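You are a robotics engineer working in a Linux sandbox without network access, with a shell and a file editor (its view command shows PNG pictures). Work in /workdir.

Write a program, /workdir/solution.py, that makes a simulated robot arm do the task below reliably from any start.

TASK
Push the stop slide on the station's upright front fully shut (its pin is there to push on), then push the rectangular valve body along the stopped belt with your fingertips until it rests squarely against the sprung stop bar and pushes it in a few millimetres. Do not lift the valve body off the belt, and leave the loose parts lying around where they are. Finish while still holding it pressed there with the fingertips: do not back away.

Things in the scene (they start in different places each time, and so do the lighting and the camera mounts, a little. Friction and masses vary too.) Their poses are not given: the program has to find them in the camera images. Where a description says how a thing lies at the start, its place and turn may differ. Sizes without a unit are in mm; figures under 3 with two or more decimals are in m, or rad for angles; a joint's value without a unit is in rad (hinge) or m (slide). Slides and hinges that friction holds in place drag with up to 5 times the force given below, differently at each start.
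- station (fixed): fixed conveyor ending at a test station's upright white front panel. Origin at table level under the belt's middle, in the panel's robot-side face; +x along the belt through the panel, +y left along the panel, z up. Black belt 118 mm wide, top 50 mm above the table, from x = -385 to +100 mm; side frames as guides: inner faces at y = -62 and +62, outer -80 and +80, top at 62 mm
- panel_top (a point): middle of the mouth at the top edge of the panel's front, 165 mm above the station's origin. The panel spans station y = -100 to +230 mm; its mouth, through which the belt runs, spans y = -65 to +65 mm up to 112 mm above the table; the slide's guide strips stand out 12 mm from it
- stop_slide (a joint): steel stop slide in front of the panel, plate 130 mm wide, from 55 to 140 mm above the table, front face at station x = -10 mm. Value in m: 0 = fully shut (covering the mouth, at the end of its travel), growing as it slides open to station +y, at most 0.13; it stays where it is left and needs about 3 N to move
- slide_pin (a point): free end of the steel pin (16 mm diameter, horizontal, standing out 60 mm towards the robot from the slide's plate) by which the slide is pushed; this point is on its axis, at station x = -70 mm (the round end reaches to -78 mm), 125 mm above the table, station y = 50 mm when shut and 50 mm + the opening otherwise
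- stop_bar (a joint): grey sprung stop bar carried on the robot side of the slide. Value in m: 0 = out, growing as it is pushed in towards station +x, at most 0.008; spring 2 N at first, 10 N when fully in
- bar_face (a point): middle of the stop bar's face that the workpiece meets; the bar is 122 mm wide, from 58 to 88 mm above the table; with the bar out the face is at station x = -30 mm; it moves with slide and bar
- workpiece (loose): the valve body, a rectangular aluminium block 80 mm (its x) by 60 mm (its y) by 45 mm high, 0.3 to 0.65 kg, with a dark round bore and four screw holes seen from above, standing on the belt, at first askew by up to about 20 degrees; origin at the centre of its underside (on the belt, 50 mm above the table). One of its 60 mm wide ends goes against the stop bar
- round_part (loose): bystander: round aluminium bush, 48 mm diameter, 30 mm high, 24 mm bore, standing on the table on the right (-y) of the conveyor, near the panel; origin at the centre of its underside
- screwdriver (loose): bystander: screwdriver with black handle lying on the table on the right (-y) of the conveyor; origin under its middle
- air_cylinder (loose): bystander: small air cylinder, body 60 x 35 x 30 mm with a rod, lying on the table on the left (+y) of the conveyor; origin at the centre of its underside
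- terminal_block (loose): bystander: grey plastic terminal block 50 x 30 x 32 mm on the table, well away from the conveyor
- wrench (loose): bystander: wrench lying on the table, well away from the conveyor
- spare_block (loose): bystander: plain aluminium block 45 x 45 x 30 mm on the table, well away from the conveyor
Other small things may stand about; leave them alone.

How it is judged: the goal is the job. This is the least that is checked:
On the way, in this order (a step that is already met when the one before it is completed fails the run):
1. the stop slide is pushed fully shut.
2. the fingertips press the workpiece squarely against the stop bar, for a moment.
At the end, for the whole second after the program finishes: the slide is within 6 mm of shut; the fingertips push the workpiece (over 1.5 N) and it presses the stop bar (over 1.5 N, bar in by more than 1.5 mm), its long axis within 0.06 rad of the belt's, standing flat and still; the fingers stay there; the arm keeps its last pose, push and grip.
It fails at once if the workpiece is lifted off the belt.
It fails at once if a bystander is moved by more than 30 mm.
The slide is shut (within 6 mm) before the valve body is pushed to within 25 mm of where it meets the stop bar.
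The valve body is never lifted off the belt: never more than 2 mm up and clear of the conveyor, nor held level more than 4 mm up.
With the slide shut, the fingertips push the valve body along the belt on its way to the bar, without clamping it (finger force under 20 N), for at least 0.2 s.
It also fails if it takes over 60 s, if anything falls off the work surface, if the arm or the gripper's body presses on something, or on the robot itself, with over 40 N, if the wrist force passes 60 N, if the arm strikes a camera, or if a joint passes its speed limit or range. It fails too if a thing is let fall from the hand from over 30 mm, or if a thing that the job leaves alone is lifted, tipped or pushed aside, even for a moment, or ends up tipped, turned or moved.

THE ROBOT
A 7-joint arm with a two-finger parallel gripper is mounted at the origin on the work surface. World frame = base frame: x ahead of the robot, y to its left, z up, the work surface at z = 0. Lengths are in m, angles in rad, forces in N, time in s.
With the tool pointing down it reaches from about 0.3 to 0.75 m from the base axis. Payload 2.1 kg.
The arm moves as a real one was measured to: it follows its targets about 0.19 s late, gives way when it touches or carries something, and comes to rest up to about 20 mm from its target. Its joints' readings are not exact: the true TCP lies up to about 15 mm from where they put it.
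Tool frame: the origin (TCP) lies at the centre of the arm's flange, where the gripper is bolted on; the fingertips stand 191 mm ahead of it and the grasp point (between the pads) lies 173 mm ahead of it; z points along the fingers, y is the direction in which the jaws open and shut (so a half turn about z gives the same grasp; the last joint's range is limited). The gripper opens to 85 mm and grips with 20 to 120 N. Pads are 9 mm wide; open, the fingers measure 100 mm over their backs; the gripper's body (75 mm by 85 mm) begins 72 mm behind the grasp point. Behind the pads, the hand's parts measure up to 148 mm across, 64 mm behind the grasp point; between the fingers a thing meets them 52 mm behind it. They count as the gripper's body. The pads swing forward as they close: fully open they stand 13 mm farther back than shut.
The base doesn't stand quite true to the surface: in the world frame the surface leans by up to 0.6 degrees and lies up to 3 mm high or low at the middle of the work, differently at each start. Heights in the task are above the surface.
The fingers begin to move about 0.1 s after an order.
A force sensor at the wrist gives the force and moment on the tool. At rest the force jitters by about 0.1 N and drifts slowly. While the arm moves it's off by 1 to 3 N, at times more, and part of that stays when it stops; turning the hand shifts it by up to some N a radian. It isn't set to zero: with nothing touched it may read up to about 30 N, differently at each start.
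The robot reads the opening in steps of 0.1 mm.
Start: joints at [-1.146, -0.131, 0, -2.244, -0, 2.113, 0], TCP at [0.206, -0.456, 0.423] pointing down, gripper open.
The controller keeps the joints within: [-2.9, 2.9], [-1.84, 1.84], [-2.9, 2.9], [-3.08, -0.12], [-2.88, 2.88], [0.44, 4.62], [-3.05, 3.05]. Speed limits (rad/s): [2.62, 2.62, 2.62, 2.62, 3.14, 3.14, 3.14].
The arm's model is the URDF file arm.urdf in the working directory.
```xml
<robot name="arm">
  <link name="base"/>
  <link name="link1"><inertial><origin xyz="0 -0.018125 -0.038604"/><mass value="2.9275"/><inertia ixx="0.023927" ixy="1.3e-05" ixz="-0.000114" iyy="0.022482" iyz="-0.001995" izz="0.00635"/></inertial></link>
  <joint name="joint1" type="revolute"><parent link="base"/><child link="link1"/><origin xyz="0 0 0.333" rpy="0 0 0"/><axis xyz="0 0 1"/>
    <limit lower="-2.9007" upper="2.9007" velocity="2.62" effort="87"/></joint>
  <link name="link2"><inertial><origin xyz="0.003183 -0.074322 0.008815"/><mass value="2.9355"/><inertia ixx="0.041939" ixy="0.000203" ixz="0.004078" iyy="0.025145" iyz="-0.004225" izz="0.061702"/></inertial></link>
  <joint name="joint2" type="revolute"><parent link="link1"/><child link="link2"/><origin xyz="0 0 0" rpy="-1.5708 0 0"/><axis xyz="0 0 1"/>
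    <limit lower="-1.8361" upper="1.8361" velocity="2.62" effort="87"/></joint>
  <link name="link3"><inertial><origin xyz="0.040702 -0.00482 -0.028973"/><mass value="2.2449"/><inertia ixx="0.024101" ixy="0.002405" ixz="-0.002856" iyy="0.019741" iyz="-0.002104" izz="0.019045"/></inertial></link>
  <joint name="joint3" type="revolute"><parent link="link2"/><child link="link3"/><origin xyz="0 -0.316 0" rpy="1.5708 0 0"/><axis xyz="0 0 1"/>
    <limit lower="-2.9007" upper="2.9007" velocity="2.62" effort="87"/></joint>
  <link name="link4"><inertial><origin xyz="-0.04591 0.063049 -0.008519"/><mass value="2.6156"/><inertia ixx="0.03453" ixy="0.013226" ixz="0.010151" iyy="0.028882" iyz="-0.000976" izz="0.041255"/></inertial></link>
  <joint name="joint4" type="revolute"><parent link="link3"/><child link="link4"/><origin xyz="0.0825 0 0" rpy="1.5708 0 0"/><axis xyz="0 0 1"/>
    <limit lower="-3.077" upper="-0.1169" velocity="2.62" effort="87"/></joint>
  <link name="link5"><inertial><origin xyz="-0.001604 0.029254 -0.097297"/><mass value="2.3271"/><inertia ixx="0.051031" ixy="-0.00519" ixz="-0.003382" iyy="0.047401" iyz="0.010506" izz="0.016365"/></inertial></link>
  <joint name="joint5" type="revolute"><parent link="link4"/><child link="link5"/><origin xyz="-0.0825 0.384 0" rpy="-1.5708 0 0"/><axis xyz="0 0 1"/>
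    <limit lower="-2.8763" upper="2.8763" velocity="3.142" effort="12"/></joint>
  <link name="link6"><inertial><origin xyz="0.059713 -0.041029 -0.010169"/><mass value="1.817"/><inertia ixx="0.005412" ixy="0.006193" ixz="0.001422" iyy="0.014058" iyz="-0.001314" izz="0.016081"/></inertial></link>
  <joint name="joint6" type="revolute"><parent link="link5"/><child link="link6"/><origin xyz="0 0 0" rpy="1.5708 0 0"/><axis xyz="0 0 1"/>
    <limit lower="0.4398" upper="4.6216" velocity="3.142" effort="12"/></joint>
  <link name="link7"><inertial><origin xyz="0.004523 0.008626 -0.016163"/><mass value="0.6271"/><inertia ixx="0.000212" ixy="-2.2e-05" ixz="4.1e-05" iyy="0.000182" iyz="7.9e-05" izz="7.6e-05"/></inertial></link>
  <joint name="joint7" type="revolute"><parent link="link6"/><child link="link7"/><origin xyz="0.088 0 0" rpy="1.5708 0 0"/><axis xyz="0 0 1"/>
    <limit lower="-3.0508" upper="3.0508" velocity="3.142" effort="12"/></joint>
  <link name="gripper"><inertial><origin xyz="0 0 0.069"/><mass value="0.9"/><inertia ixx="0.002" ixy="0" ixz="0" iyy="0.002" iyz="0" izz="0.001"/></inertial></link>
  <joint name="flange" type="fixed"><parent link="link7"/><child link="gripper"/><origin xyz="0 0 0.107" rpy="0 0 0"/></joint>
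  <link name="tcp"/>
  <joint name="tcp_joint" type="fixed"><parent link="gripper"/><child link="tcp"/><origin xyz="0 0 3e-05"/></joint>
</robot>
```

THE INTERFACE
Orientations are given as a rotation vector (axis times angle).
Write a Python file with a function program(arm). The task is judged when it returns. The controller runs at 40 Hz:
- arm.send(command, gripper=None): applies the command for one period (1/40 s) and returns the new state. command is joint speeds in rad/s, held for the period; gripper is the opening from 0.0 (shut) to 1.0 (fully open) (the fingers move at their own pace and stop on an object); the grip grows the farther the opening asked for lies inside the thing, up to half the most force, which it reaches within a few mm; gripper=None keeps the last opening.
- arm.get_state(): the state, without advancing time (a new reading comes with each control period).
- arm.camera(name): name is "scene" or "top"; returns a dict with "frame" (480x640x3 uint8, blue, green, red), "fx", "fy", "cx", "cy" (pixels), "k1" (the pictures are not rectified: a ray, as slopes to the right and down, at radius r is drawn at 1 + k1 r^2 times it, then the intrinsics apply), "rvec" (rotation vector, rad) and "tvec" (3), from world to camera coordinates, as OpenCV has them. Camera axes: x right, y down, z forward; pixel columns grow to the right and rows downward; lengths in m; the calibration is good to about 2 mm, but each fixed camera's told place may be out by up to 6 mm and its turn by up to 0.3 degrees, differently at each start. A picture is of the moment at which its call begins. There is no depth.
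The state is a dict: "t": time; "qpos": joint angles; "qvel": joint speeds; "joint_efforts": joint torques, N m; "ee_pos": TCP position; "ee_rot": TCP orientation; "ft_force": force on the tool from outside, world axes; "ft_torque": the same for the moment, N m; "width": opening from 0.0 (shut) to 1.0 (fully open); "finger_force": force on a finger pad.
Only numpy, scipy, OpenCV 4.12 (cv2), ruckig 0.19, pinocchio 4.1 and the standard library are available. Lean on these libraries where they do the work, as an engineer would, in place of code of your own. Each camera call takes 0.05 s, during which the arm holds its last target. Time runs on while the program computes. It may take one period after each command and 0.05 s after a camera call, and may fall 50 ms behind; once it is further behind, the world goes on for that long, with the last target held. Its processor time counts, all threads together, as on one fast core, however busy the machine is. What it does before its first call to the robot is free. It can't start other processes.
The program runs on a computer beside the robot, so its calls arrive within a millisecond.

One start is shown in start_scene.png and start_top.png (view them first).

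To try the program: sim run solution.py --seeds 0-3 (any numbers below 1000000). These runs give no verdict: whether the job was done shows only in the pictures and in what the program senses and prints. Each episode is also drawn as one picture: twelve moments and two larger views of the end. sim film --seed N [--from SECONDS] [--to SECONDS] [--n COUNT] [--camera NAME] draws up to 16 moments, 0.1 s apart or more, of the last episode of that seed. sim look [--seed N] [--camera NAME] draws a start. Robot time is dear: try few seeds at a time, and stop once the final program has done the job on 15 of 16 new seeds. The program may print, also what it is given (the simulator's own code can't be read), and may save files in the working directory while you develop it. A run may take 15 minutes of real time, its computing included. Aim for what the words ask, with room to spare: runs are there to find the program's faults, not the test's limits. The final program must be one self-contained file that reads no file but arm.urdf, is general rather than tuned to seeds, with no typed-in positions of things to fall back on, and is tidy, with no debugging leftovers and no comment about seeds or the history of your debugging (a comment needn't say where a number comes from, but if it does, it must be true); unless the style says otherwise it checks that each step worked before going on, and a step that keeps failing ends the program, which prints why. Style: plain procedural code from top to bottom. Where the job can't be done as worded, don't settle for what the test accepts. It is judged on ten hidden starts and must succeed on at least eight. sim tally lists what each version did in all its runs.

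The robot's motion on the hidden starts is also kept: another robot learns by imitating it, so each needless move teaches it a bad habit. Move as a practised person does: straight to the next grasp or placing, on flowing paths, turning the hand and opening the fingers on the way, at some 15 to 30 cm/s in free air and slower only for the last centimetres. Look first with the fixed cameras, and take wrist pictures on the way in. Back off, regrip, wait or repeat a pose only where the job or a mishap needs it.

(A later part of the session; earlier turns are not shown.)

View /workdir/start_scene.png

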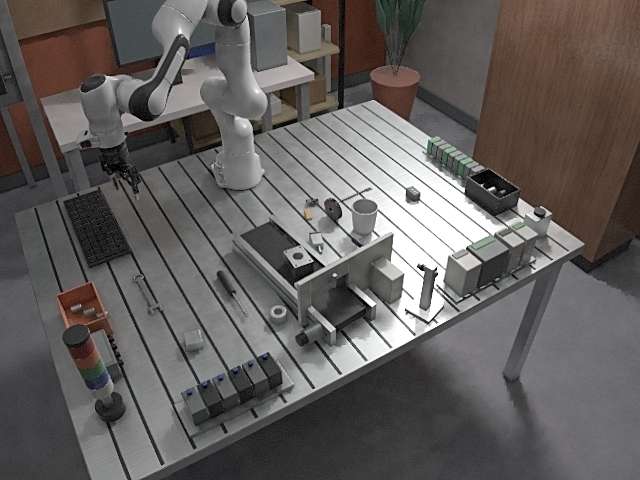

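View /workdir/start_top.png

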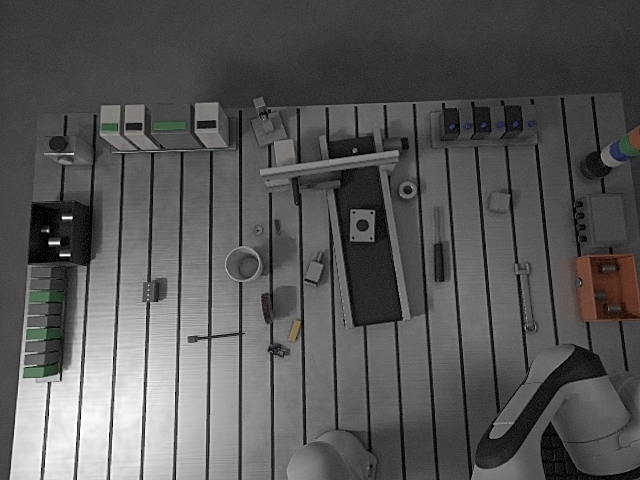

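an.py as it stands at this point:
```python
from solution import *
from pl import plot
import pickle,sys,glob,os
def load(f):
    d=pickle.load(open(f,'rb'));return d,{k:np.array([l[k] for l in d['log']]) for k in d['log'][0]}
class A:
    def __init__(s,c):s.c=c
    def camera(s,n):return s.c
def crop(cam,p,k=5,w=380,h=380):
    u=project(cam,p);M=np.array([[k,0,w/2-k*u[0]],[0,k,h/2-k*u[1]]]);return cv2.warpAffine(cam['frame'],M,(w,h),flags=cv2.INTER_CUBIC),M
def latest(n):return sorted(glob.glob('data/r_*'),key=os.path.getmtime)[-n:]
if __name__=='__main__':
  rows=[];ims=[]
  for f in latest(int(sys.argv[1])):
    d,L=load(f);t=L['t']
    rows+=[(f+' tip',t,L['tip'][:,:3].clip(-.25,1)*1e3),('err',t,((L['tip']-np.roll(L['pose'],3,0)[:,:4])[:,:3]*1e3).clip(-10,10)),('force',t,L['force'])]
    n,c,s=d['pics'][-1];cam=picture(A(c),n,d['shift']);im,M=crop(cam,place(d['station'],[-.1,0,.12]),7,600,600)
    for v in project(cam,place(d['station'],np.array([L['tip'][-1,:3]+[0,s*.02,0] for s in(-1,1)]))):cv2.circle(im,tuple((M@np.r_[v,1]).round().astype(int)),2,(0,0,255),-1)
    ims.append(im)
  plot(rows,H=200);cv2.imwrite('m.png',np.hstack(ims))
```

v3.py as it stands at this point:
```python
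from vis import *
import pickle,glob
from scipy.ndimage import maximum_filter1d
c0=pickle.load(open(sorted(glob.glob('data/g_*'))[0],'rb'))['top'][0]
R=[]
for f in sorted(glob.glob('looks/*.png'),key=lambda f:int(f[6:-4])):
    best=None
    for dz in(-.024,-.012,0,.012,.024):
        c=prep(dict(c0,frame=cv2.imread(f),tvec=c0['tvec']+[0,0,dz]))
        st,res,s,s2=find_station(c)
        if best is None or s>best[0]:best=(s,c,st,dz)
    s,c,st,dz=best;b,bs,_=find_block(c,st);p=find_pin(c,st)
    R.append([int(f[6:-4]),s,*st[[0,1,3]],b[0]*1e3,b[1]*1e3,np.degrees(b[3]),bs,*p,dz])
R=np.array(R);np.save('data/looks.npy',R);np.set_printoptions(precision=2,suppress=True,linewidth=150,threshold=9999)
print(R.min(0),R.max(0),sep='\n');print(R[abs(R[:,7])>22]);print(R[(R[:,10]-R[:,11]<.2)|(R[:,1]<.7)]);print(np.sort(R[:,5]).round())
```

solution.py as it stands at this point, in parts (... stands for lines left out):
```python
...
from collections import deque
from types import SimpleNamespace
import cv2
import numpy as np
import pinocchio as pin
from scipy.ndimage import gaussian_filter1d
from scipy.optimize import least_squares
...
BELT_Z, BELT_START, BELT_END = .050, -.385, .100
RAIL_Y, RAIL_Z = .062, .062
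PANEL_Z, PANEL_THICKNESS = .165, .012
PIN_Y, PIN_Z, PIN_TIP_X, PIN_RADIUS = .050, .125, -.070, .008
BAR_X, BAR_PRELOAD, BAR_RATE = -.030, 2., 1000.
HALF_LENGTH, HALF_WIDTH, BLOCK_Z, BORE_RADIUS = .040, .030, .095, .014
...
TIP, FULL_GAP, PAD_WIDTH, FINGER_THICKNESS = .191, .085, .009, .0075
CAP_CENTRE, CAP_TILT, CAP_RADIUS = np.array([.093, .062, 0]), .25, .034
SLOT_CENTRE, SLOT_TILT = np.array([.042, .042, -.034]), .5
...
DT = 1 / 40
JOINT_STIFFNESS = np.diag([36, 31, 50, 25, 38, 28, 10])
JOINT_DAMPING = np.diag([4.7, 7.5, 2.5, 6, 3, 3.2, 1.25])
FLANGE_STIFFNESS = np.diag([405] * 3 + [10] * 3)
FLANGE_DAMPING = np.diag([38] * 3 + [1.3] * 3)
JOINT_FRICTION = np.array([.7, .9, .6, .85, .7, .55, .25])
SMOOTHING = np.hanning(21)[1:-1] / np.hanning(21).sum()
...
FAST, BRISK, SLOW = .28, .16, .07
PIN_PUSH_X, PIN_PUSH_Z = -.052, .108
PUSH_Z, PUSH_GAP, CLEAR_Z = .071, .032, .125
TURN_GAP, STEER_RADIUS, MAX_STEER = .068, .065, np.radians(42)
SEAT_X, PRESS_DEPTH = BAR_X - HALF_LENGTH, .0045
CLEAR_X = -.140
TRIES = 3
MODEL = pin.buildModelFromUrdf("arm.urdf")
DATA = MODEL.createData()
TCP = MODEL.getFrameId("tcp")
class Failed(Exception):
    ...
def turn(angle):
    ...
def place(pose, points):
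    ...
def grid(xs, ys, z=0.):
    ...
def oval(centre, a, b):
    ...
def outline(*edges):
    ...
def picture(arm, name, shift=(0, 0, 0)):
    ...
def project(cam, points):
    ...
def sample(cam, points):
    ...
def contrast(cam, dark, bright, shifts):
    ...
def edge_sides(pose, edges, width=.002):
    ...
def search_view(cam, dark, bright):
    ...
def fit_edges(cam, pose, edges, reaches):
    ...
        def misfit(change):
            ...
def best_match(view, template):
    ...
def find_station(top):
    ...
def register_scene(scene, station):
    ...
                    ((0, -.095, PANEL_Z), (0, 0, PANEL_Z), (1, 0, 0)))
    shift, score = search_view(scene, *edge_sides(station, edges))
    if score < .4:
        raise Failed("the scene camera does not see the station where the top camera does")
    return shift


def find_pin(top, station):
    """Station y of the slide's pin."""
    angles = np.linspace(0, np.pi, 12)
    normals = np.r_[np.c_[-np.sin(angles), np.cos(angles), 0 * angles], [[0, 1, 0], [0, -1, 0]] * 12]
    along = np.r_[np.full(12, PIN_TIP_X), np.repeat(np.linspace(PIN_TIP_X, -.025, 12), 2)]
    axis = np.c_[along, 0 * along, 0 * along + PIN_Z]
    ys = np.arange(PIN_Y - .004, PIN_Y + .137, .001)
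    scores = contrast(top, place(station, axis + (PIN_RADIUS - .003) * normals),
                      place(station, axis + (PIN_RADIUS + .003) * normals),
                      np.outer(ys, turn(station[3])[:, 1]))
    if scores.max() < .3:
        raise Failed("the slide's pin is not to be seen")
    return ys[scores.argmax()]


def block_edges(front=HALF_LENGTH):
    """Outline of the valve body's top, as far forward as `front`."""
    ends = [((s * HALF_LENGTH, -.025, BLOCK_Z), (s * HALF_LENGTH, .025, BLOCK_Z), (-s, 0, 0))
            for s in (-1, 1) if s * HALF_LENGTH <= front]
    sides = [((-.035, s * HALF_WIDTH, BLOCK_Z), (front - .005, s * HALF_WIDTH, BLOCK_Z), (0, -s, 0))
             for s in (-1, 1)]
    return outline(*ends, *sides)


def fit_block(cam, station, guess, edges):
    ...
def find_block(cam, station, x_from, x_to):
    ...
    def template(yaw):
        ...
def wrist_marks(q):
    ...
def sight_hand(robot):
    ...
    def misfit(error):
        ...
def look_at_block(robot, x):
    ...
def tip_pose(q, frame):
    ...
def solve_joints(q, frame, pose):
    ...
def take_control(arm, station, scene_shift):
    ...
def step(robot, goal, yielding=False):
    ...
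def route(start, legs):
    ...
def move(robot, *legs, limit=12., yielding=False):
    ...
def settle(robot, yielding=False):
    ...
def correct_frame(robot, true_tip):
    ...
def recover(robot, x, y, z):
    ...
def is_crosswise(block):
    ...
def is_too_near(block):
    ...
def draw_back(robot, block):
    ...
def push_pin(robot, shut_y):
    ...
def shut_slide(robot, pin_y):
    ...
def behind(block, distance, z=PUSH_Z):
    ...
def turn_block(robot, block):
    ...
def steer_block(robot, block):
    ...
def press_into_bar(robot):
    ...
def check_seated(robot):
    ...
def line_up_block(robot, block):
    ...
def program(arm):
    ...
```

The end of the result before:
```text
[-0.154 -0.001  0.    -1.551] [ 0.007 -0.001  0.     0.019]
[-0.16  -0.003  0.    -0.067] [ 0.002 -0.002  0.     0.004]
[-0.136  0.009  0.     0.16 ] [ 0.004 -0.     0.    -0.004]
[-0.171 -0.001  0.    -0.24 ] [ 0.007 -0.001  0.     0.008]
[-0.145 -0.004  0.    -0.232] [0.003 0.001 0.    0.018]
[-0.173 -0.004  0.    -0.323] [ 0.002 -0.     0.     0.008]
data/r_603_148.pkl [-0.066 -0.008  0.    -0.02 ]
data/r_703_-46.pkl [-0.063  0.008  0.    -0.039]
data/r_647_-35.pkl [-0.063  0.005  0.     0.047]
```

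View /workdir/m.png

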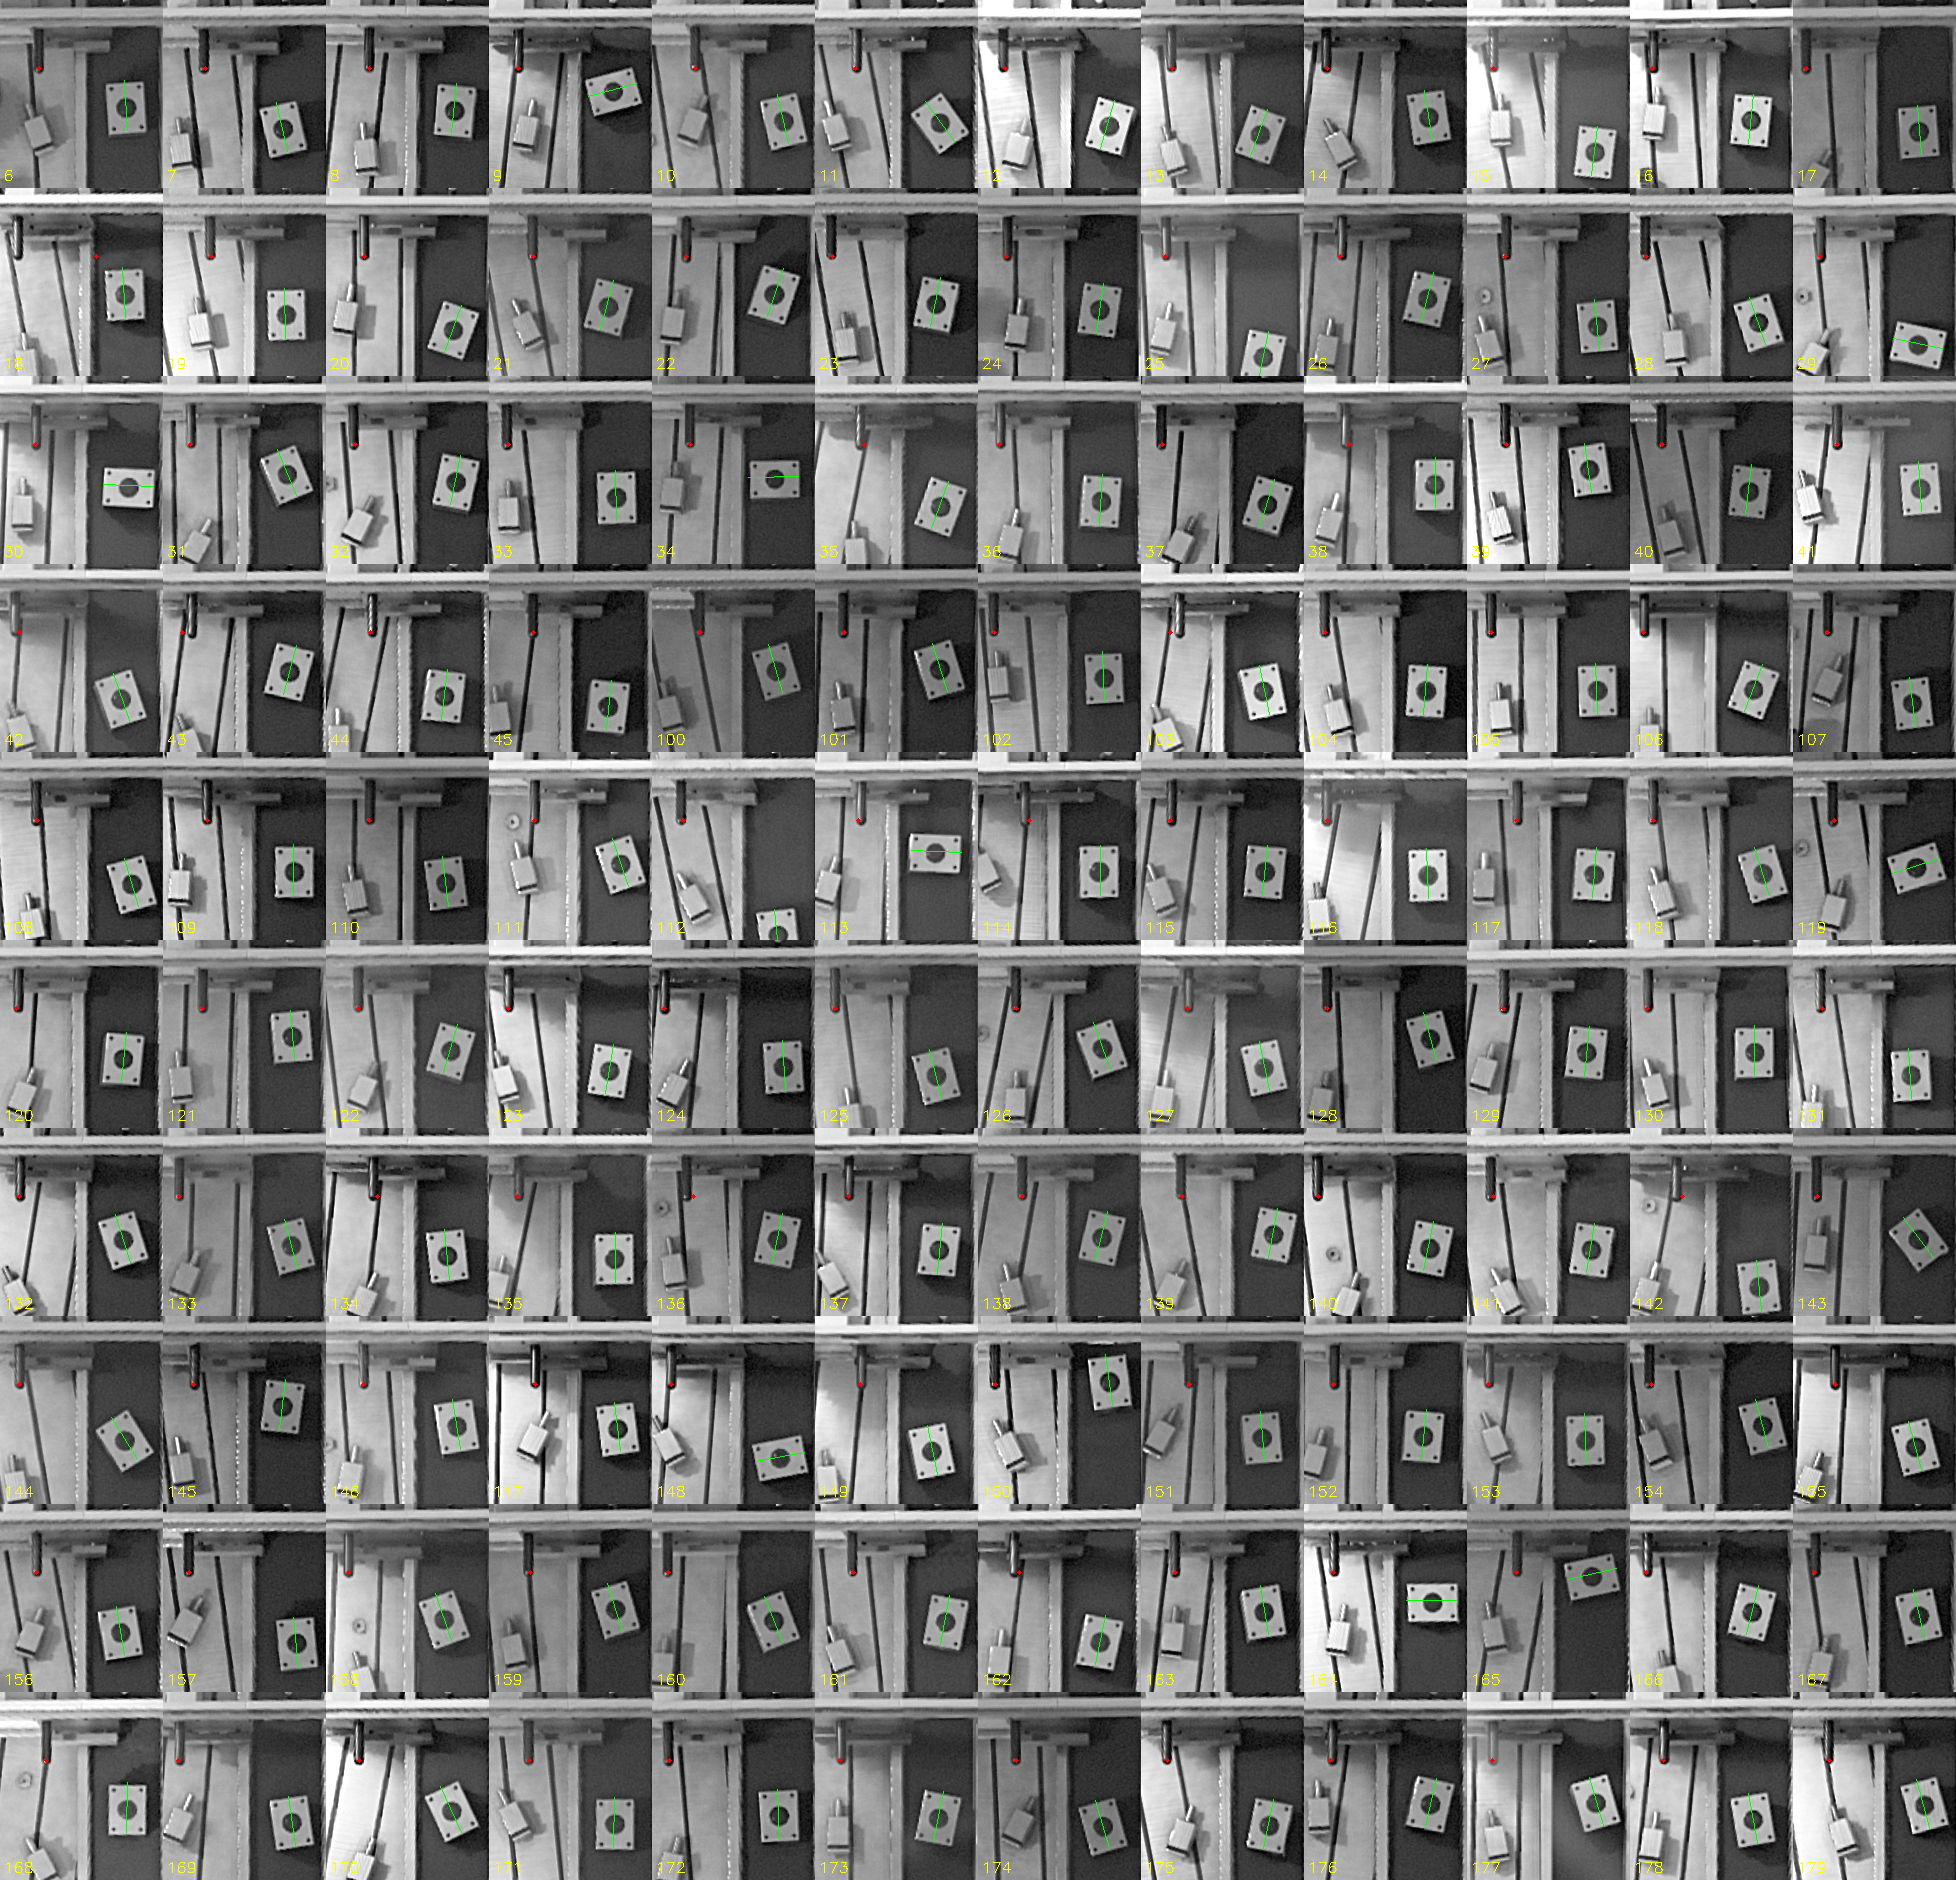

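```bash
cd /workdir; python3 - <<'E'
s=open('solution.py').read()
a=s.index('def find_pin');b=s.index('def block_edges')
s=s[:a]+'''def find_pin(top, station):
    """Station y of the slide's pin: a dark rod, with brighter ground on both sides and past its end."""
    ys = np.arange(PIN_Y, PIN_Y + .137, .001)
    shifts = np.outer(ys, turn(station[3])[:, 1])
    sides = [((PIN_TIP_X, s * PIN_RADIUS, PIN_Z), (-.025, s * PIN_RADIUS, PIN_Z), (0, s, 0)) for s in (-1, 1)]
    end = ((PIN_TIP_X - .007, -.004, PIN_Z), (PIN_TIP_X - .007, .004, PIN_Z), (-1, 0, 0))
    right, left, past = (contrast(top, *edge_sides(station, outline(edge), width), shifts)
                         for edge, width in zip(sides + [end], (.003, .003, .006)))
    scores = np.min([right, left, past], 0) + (right + left + past) / 3
    if scores.max() < .4:
        raise Failed("the slide's pin is not to be seen")
    return ys[scores.argmax()]


'''+s[b:]
open('solution.py','w').write(s)
s=open('rec.py').read()
s=s.replace("_pk.dump(","_audit(a,r);_pk.dump(")
s+='''
def _audit(a,r):
    globals()['step']=_step;x,y=r.tip[:2]
    move(r,((x-.03,y,PUSH_Z,0,PUSH_GAP),.06),((x-.05,y,.15,0,PUSH_GAP),.2),((-.22,-.27,.2,0,PUSH_GAP),.35),limit=99,yielding=True);settle(r)
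    c=picture(a.a,'top');_R['audit']=c
    print('AUDIT')
    find_block(c,r.station,-.2,-.03)
    ys=np.arange(.035,.19,.0005);E=outline(((-.07,.008,PIN_Z),(-.03,.008,PIN_Z),(0,1,0)))
'''
s=s[:s.index('    ys=np.arange(.035')]
open('rec.py','w').write(s)
E
sed -i 's/^    if scores.max() < .4:\n//' solution.py
cat > t3.py <<'E'
from an import *
import solution,inspect
src=inspect.getsource(find_pin).replace("return ys[scores.argmax()]","k=scores.argmax();return ys[k],scores[k],scores[abs(ys-ys[k])>.01].max()").replace("< .4","< -9");exec(src)
c0=pickle.load(open(sorted(glob.glob('data/g_*'))[0],'rb'))['top'][0];old={int(r[0]):r[9] for r in np.load('data/looks.npy')};S=[]
for f in sorted(glob.glob('looks/*.png'),key=lambda f:int(f[6:-4])):
    c=picture(A(dict(c0,frame=cv2.imread(f))),'top');p=find_pin(c,find_station(c));S.append(p)
    if p[1]-p[2]<.5 or abs(p[0]-old[int(f[6:-4])])>.006:print(f,np.round(p,3),round(old[int(f[6:-4])],3))
print(np.percentile(S,[0,5,50,100],axis=0))
E
python3 t3.py
```

```text
looks/13.png [0.15  0.873 0.663] 0.15
looks/15.png [0.17  0.748 0.718] 0.156
looks/16.png [0.164 0.956 0.825] 0.162
looks/18.png [0.184 0.778 0.757] 0.171
looks/21.png [0.126 0.445 0.339] 0.126
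looks/25.png [0.162 1.209 0.835] 0.161
looks/27.png [0.125 0.591 0.552] 0.134
looks/29.png [0.154 0.593 0.499] 0.154
looks/38.png [0.149 0.447 0.383] 0.133
looks/42.png [0.17  1.056 0.628] 0.166
looks/43.png [0.166 0.937 0.762] 0.093
looks/45.png [0.13  1.067 0.771] 0.129
looks/103.png [0.152 1.214 0.611] 0.139
looks/114.png [0.141 0.532 0.447] 0.118
looks/115.png [0.152 1.523 0.783] 0.054
looks/124.png [0.179 0.855 0.803] 0.177
looks/126.png [0.138 1.354 0.926] 0.14
looks/134.png [0.115 1.117 0.394] 0.123
looks/136.png [0.146 0.707 0.46 ] 0.142
looks/142.png [0.127 0.671 0.547] 0.125
looks/144.png [0.168 1.527 1.102] 0.165
looks/145.png [0.138 1.231 1.188] 0.148
looks/149.png [0.116 0.655 0.418] 0.126
looks/159.png [0.134 0.987 0.816] 0.137
looks/162.png [0.137 1.433 0.99 ] 0.134
looks/167.png [0.166 0.842 0.574] 0.164
looks/168.png [0.122 0.827 0.428] 0.126
looks/173.png [0.159 1.318 1.244] 0.158
looks/176.png [0.157 0.997 0.953] 0.155
looks/177.png [0.159 0.989 0.495] 0.158
looks/179.png [0.142 0.923 0.663] 0.142
[[0.115      0.44497946 0.22572914]
 [0.12195    0.67011875 0.31921983]
 [0.15       1.57405663 0.57406873]
 [0.184      1.99169135 1.29059601]]
```

```bash
cd /workdir; cat > t4.py <<'E'
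from an import *
c0=pickle.load(open(sorted(glob.glob('data/g_*'))[0],'rb'))['top'][0];out=[]
for n in(15,18,21,27,29,38,43,103,114,134,145,149,173,176,136,168,13,16):
    c=picture(A(dict(c0,frame=cv2.imread(f'looks/{n}.png'))),'top');st=find_station(c);p=find_pin(c,st)
    o=np.exp(sample(c,place(st,grid(np.arange(.0,-.12,-.0004),np.arange(.21,.08,-.0004),.125))))-20
    o=cv2.cvtColor(np.clip(o*1.3,0,255).astype(np.uint8),8);px=lambda P:(int((.21-P[1])/.0004),int((-P[0])/.0004))
    cv2.circle(o,px((-.07,p)),20,(0,0,255),1);cv2.putText(o,str(n),(3,280),0,.7,(0,255,255),1);out.append(o)
cv2.imwrite('m.png',np.vstack([np.hstack(out[i*6:i*6+6]) for i in range(3)]))
E
python3 t4.py
```

View /workdir/m.png

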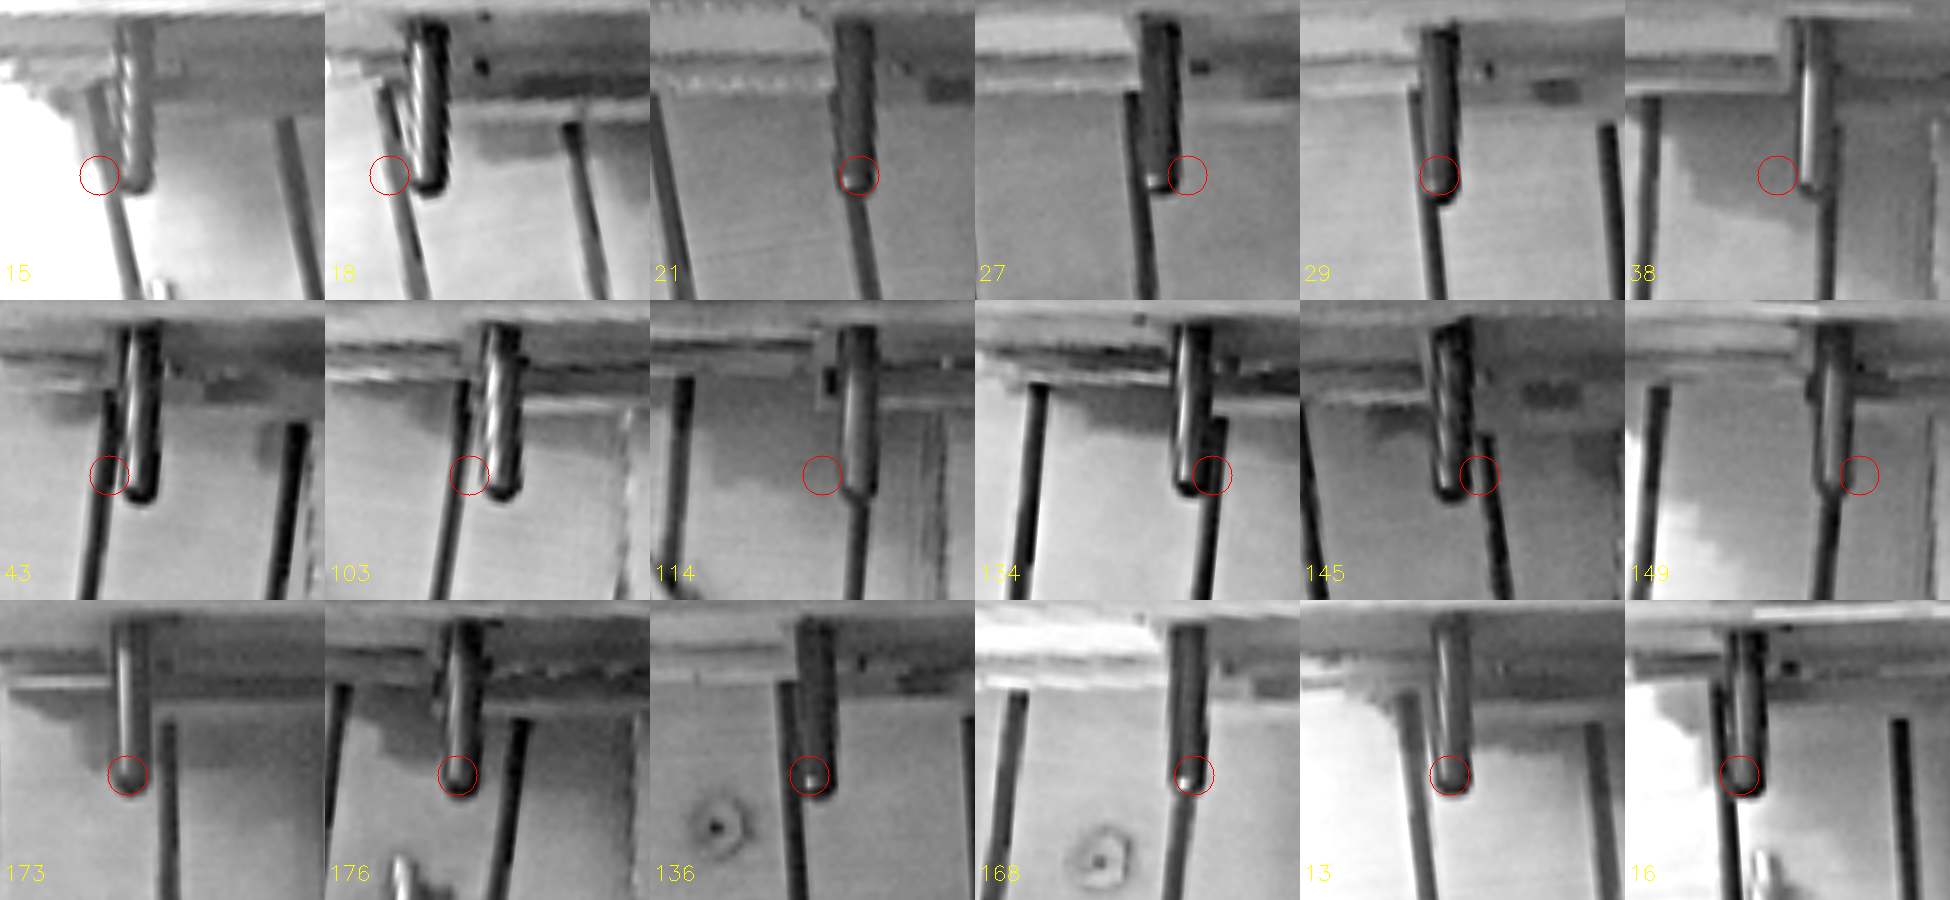

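```bash
cd /workdir; python3 - <<'E'
s=open('solution.py').read()
a=s.index('def find_pin');b=s.index('def block_edges')
s=s[:a]+'''def find_pin(top, station):
    """Station y of the slide's pin, whose edges, unlike the table's slots, run right up to the slide."""
    ys = np.arange(PIN_Y - .01, PIN_Y + .15, .001)
    view = sample(top, place(station, grid(np.linspace(PIN_TIP_X, -.014, 28), ys, PIN_Z)))
    stretches = view.reshape(4, 7, -1).mean(1)
    edges = abs(gaussian_filter1d(stretches, 1, axis=1, order=1))
    scores = gaussian_filter1d(edges, 6, axis=1).min(0)
    if scores.max() < .008:
        raise Failed("the slide's pin is not to be seen")
    return ys[scores.argmax()]


'''+s[b:]
open('solution.py','w').write(s)
E
sed -i 's/scores\[abs(ys-ys\[k\])>.01\]/scores[abs(ys-ys[k])>.025]/; s/"< .4"/"< .008"/; s/p\[1\]-p\[2\]<.5/p[1]<2*p[2]/' t3.py; python3 t3.py; python3 t4.py
```

View /workdir/m.png

```text
looks/6.png [0.143 0.067 0.013] 0.134
looks/10.png [0.122 0.059 0.014] 0.132
looks/12.png [0.15  0.074 0.042] 0.154
looks/17.png [0.185 0.051 0.047] 0.178
looks/23.png [0.167 0.115 0.071] 0.174
looks/24.png [0.145 0.111 0.019] 0.152
looks/28.png [0.176 0.114 0.062] 0.173
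looks/33.png [0.169 0.099 0.051] 0.167
looks/37.png [0.165 0.12  0.062] 0.162
looks/38.png [0.139 0.068 0.009] 0.133
looks/42.png [0.181 0.048 0.028] 0.166
looks/43.png [0.152 0.132 0.019] 0.093
looks/104.png [0.162 0.093 0.058] 0.163
looks/114.png [0.124 0.083 0.012] 0.118
looks/115.png [0.149 0.113 0.024] 0.054
looks/119.png [0.14  0.106 0.015] 0.134
looks/128.png [0.157 0.096 0.053] 0.164
looks/130.png [0.166 0.103 0.06 ] 0.171
looks/133.png [0.056 0.051 0.049] 0.173
looks/135.png [0.16  0.042 0.011] 0.152
looks/143.png [0.165 0.078 0.025] 0.159
looks/151.png [0.132 0.054 0.012] 0.126
looks/154.png [0.162 0.11  0.086] 0.166
looks/158.png [0.166 0.081 0.013] 0.16
looks/160.png [0.181 0.062 0.056] 0.175
looks/162.png [0.144 0.114 0.013] 0.134
looks/172.png [0.168 0.113 0.06 ] 0.168
looks/174.png [0.143 0.06  0.013] 0.136
[[0.056      0.0320077  0.00730791]
 [0.122      0.04826828 0.00859846]
 [0.1465     0.09964379 0.01543768]
 [0.185      0.19079746 0.0860356 ]]
```

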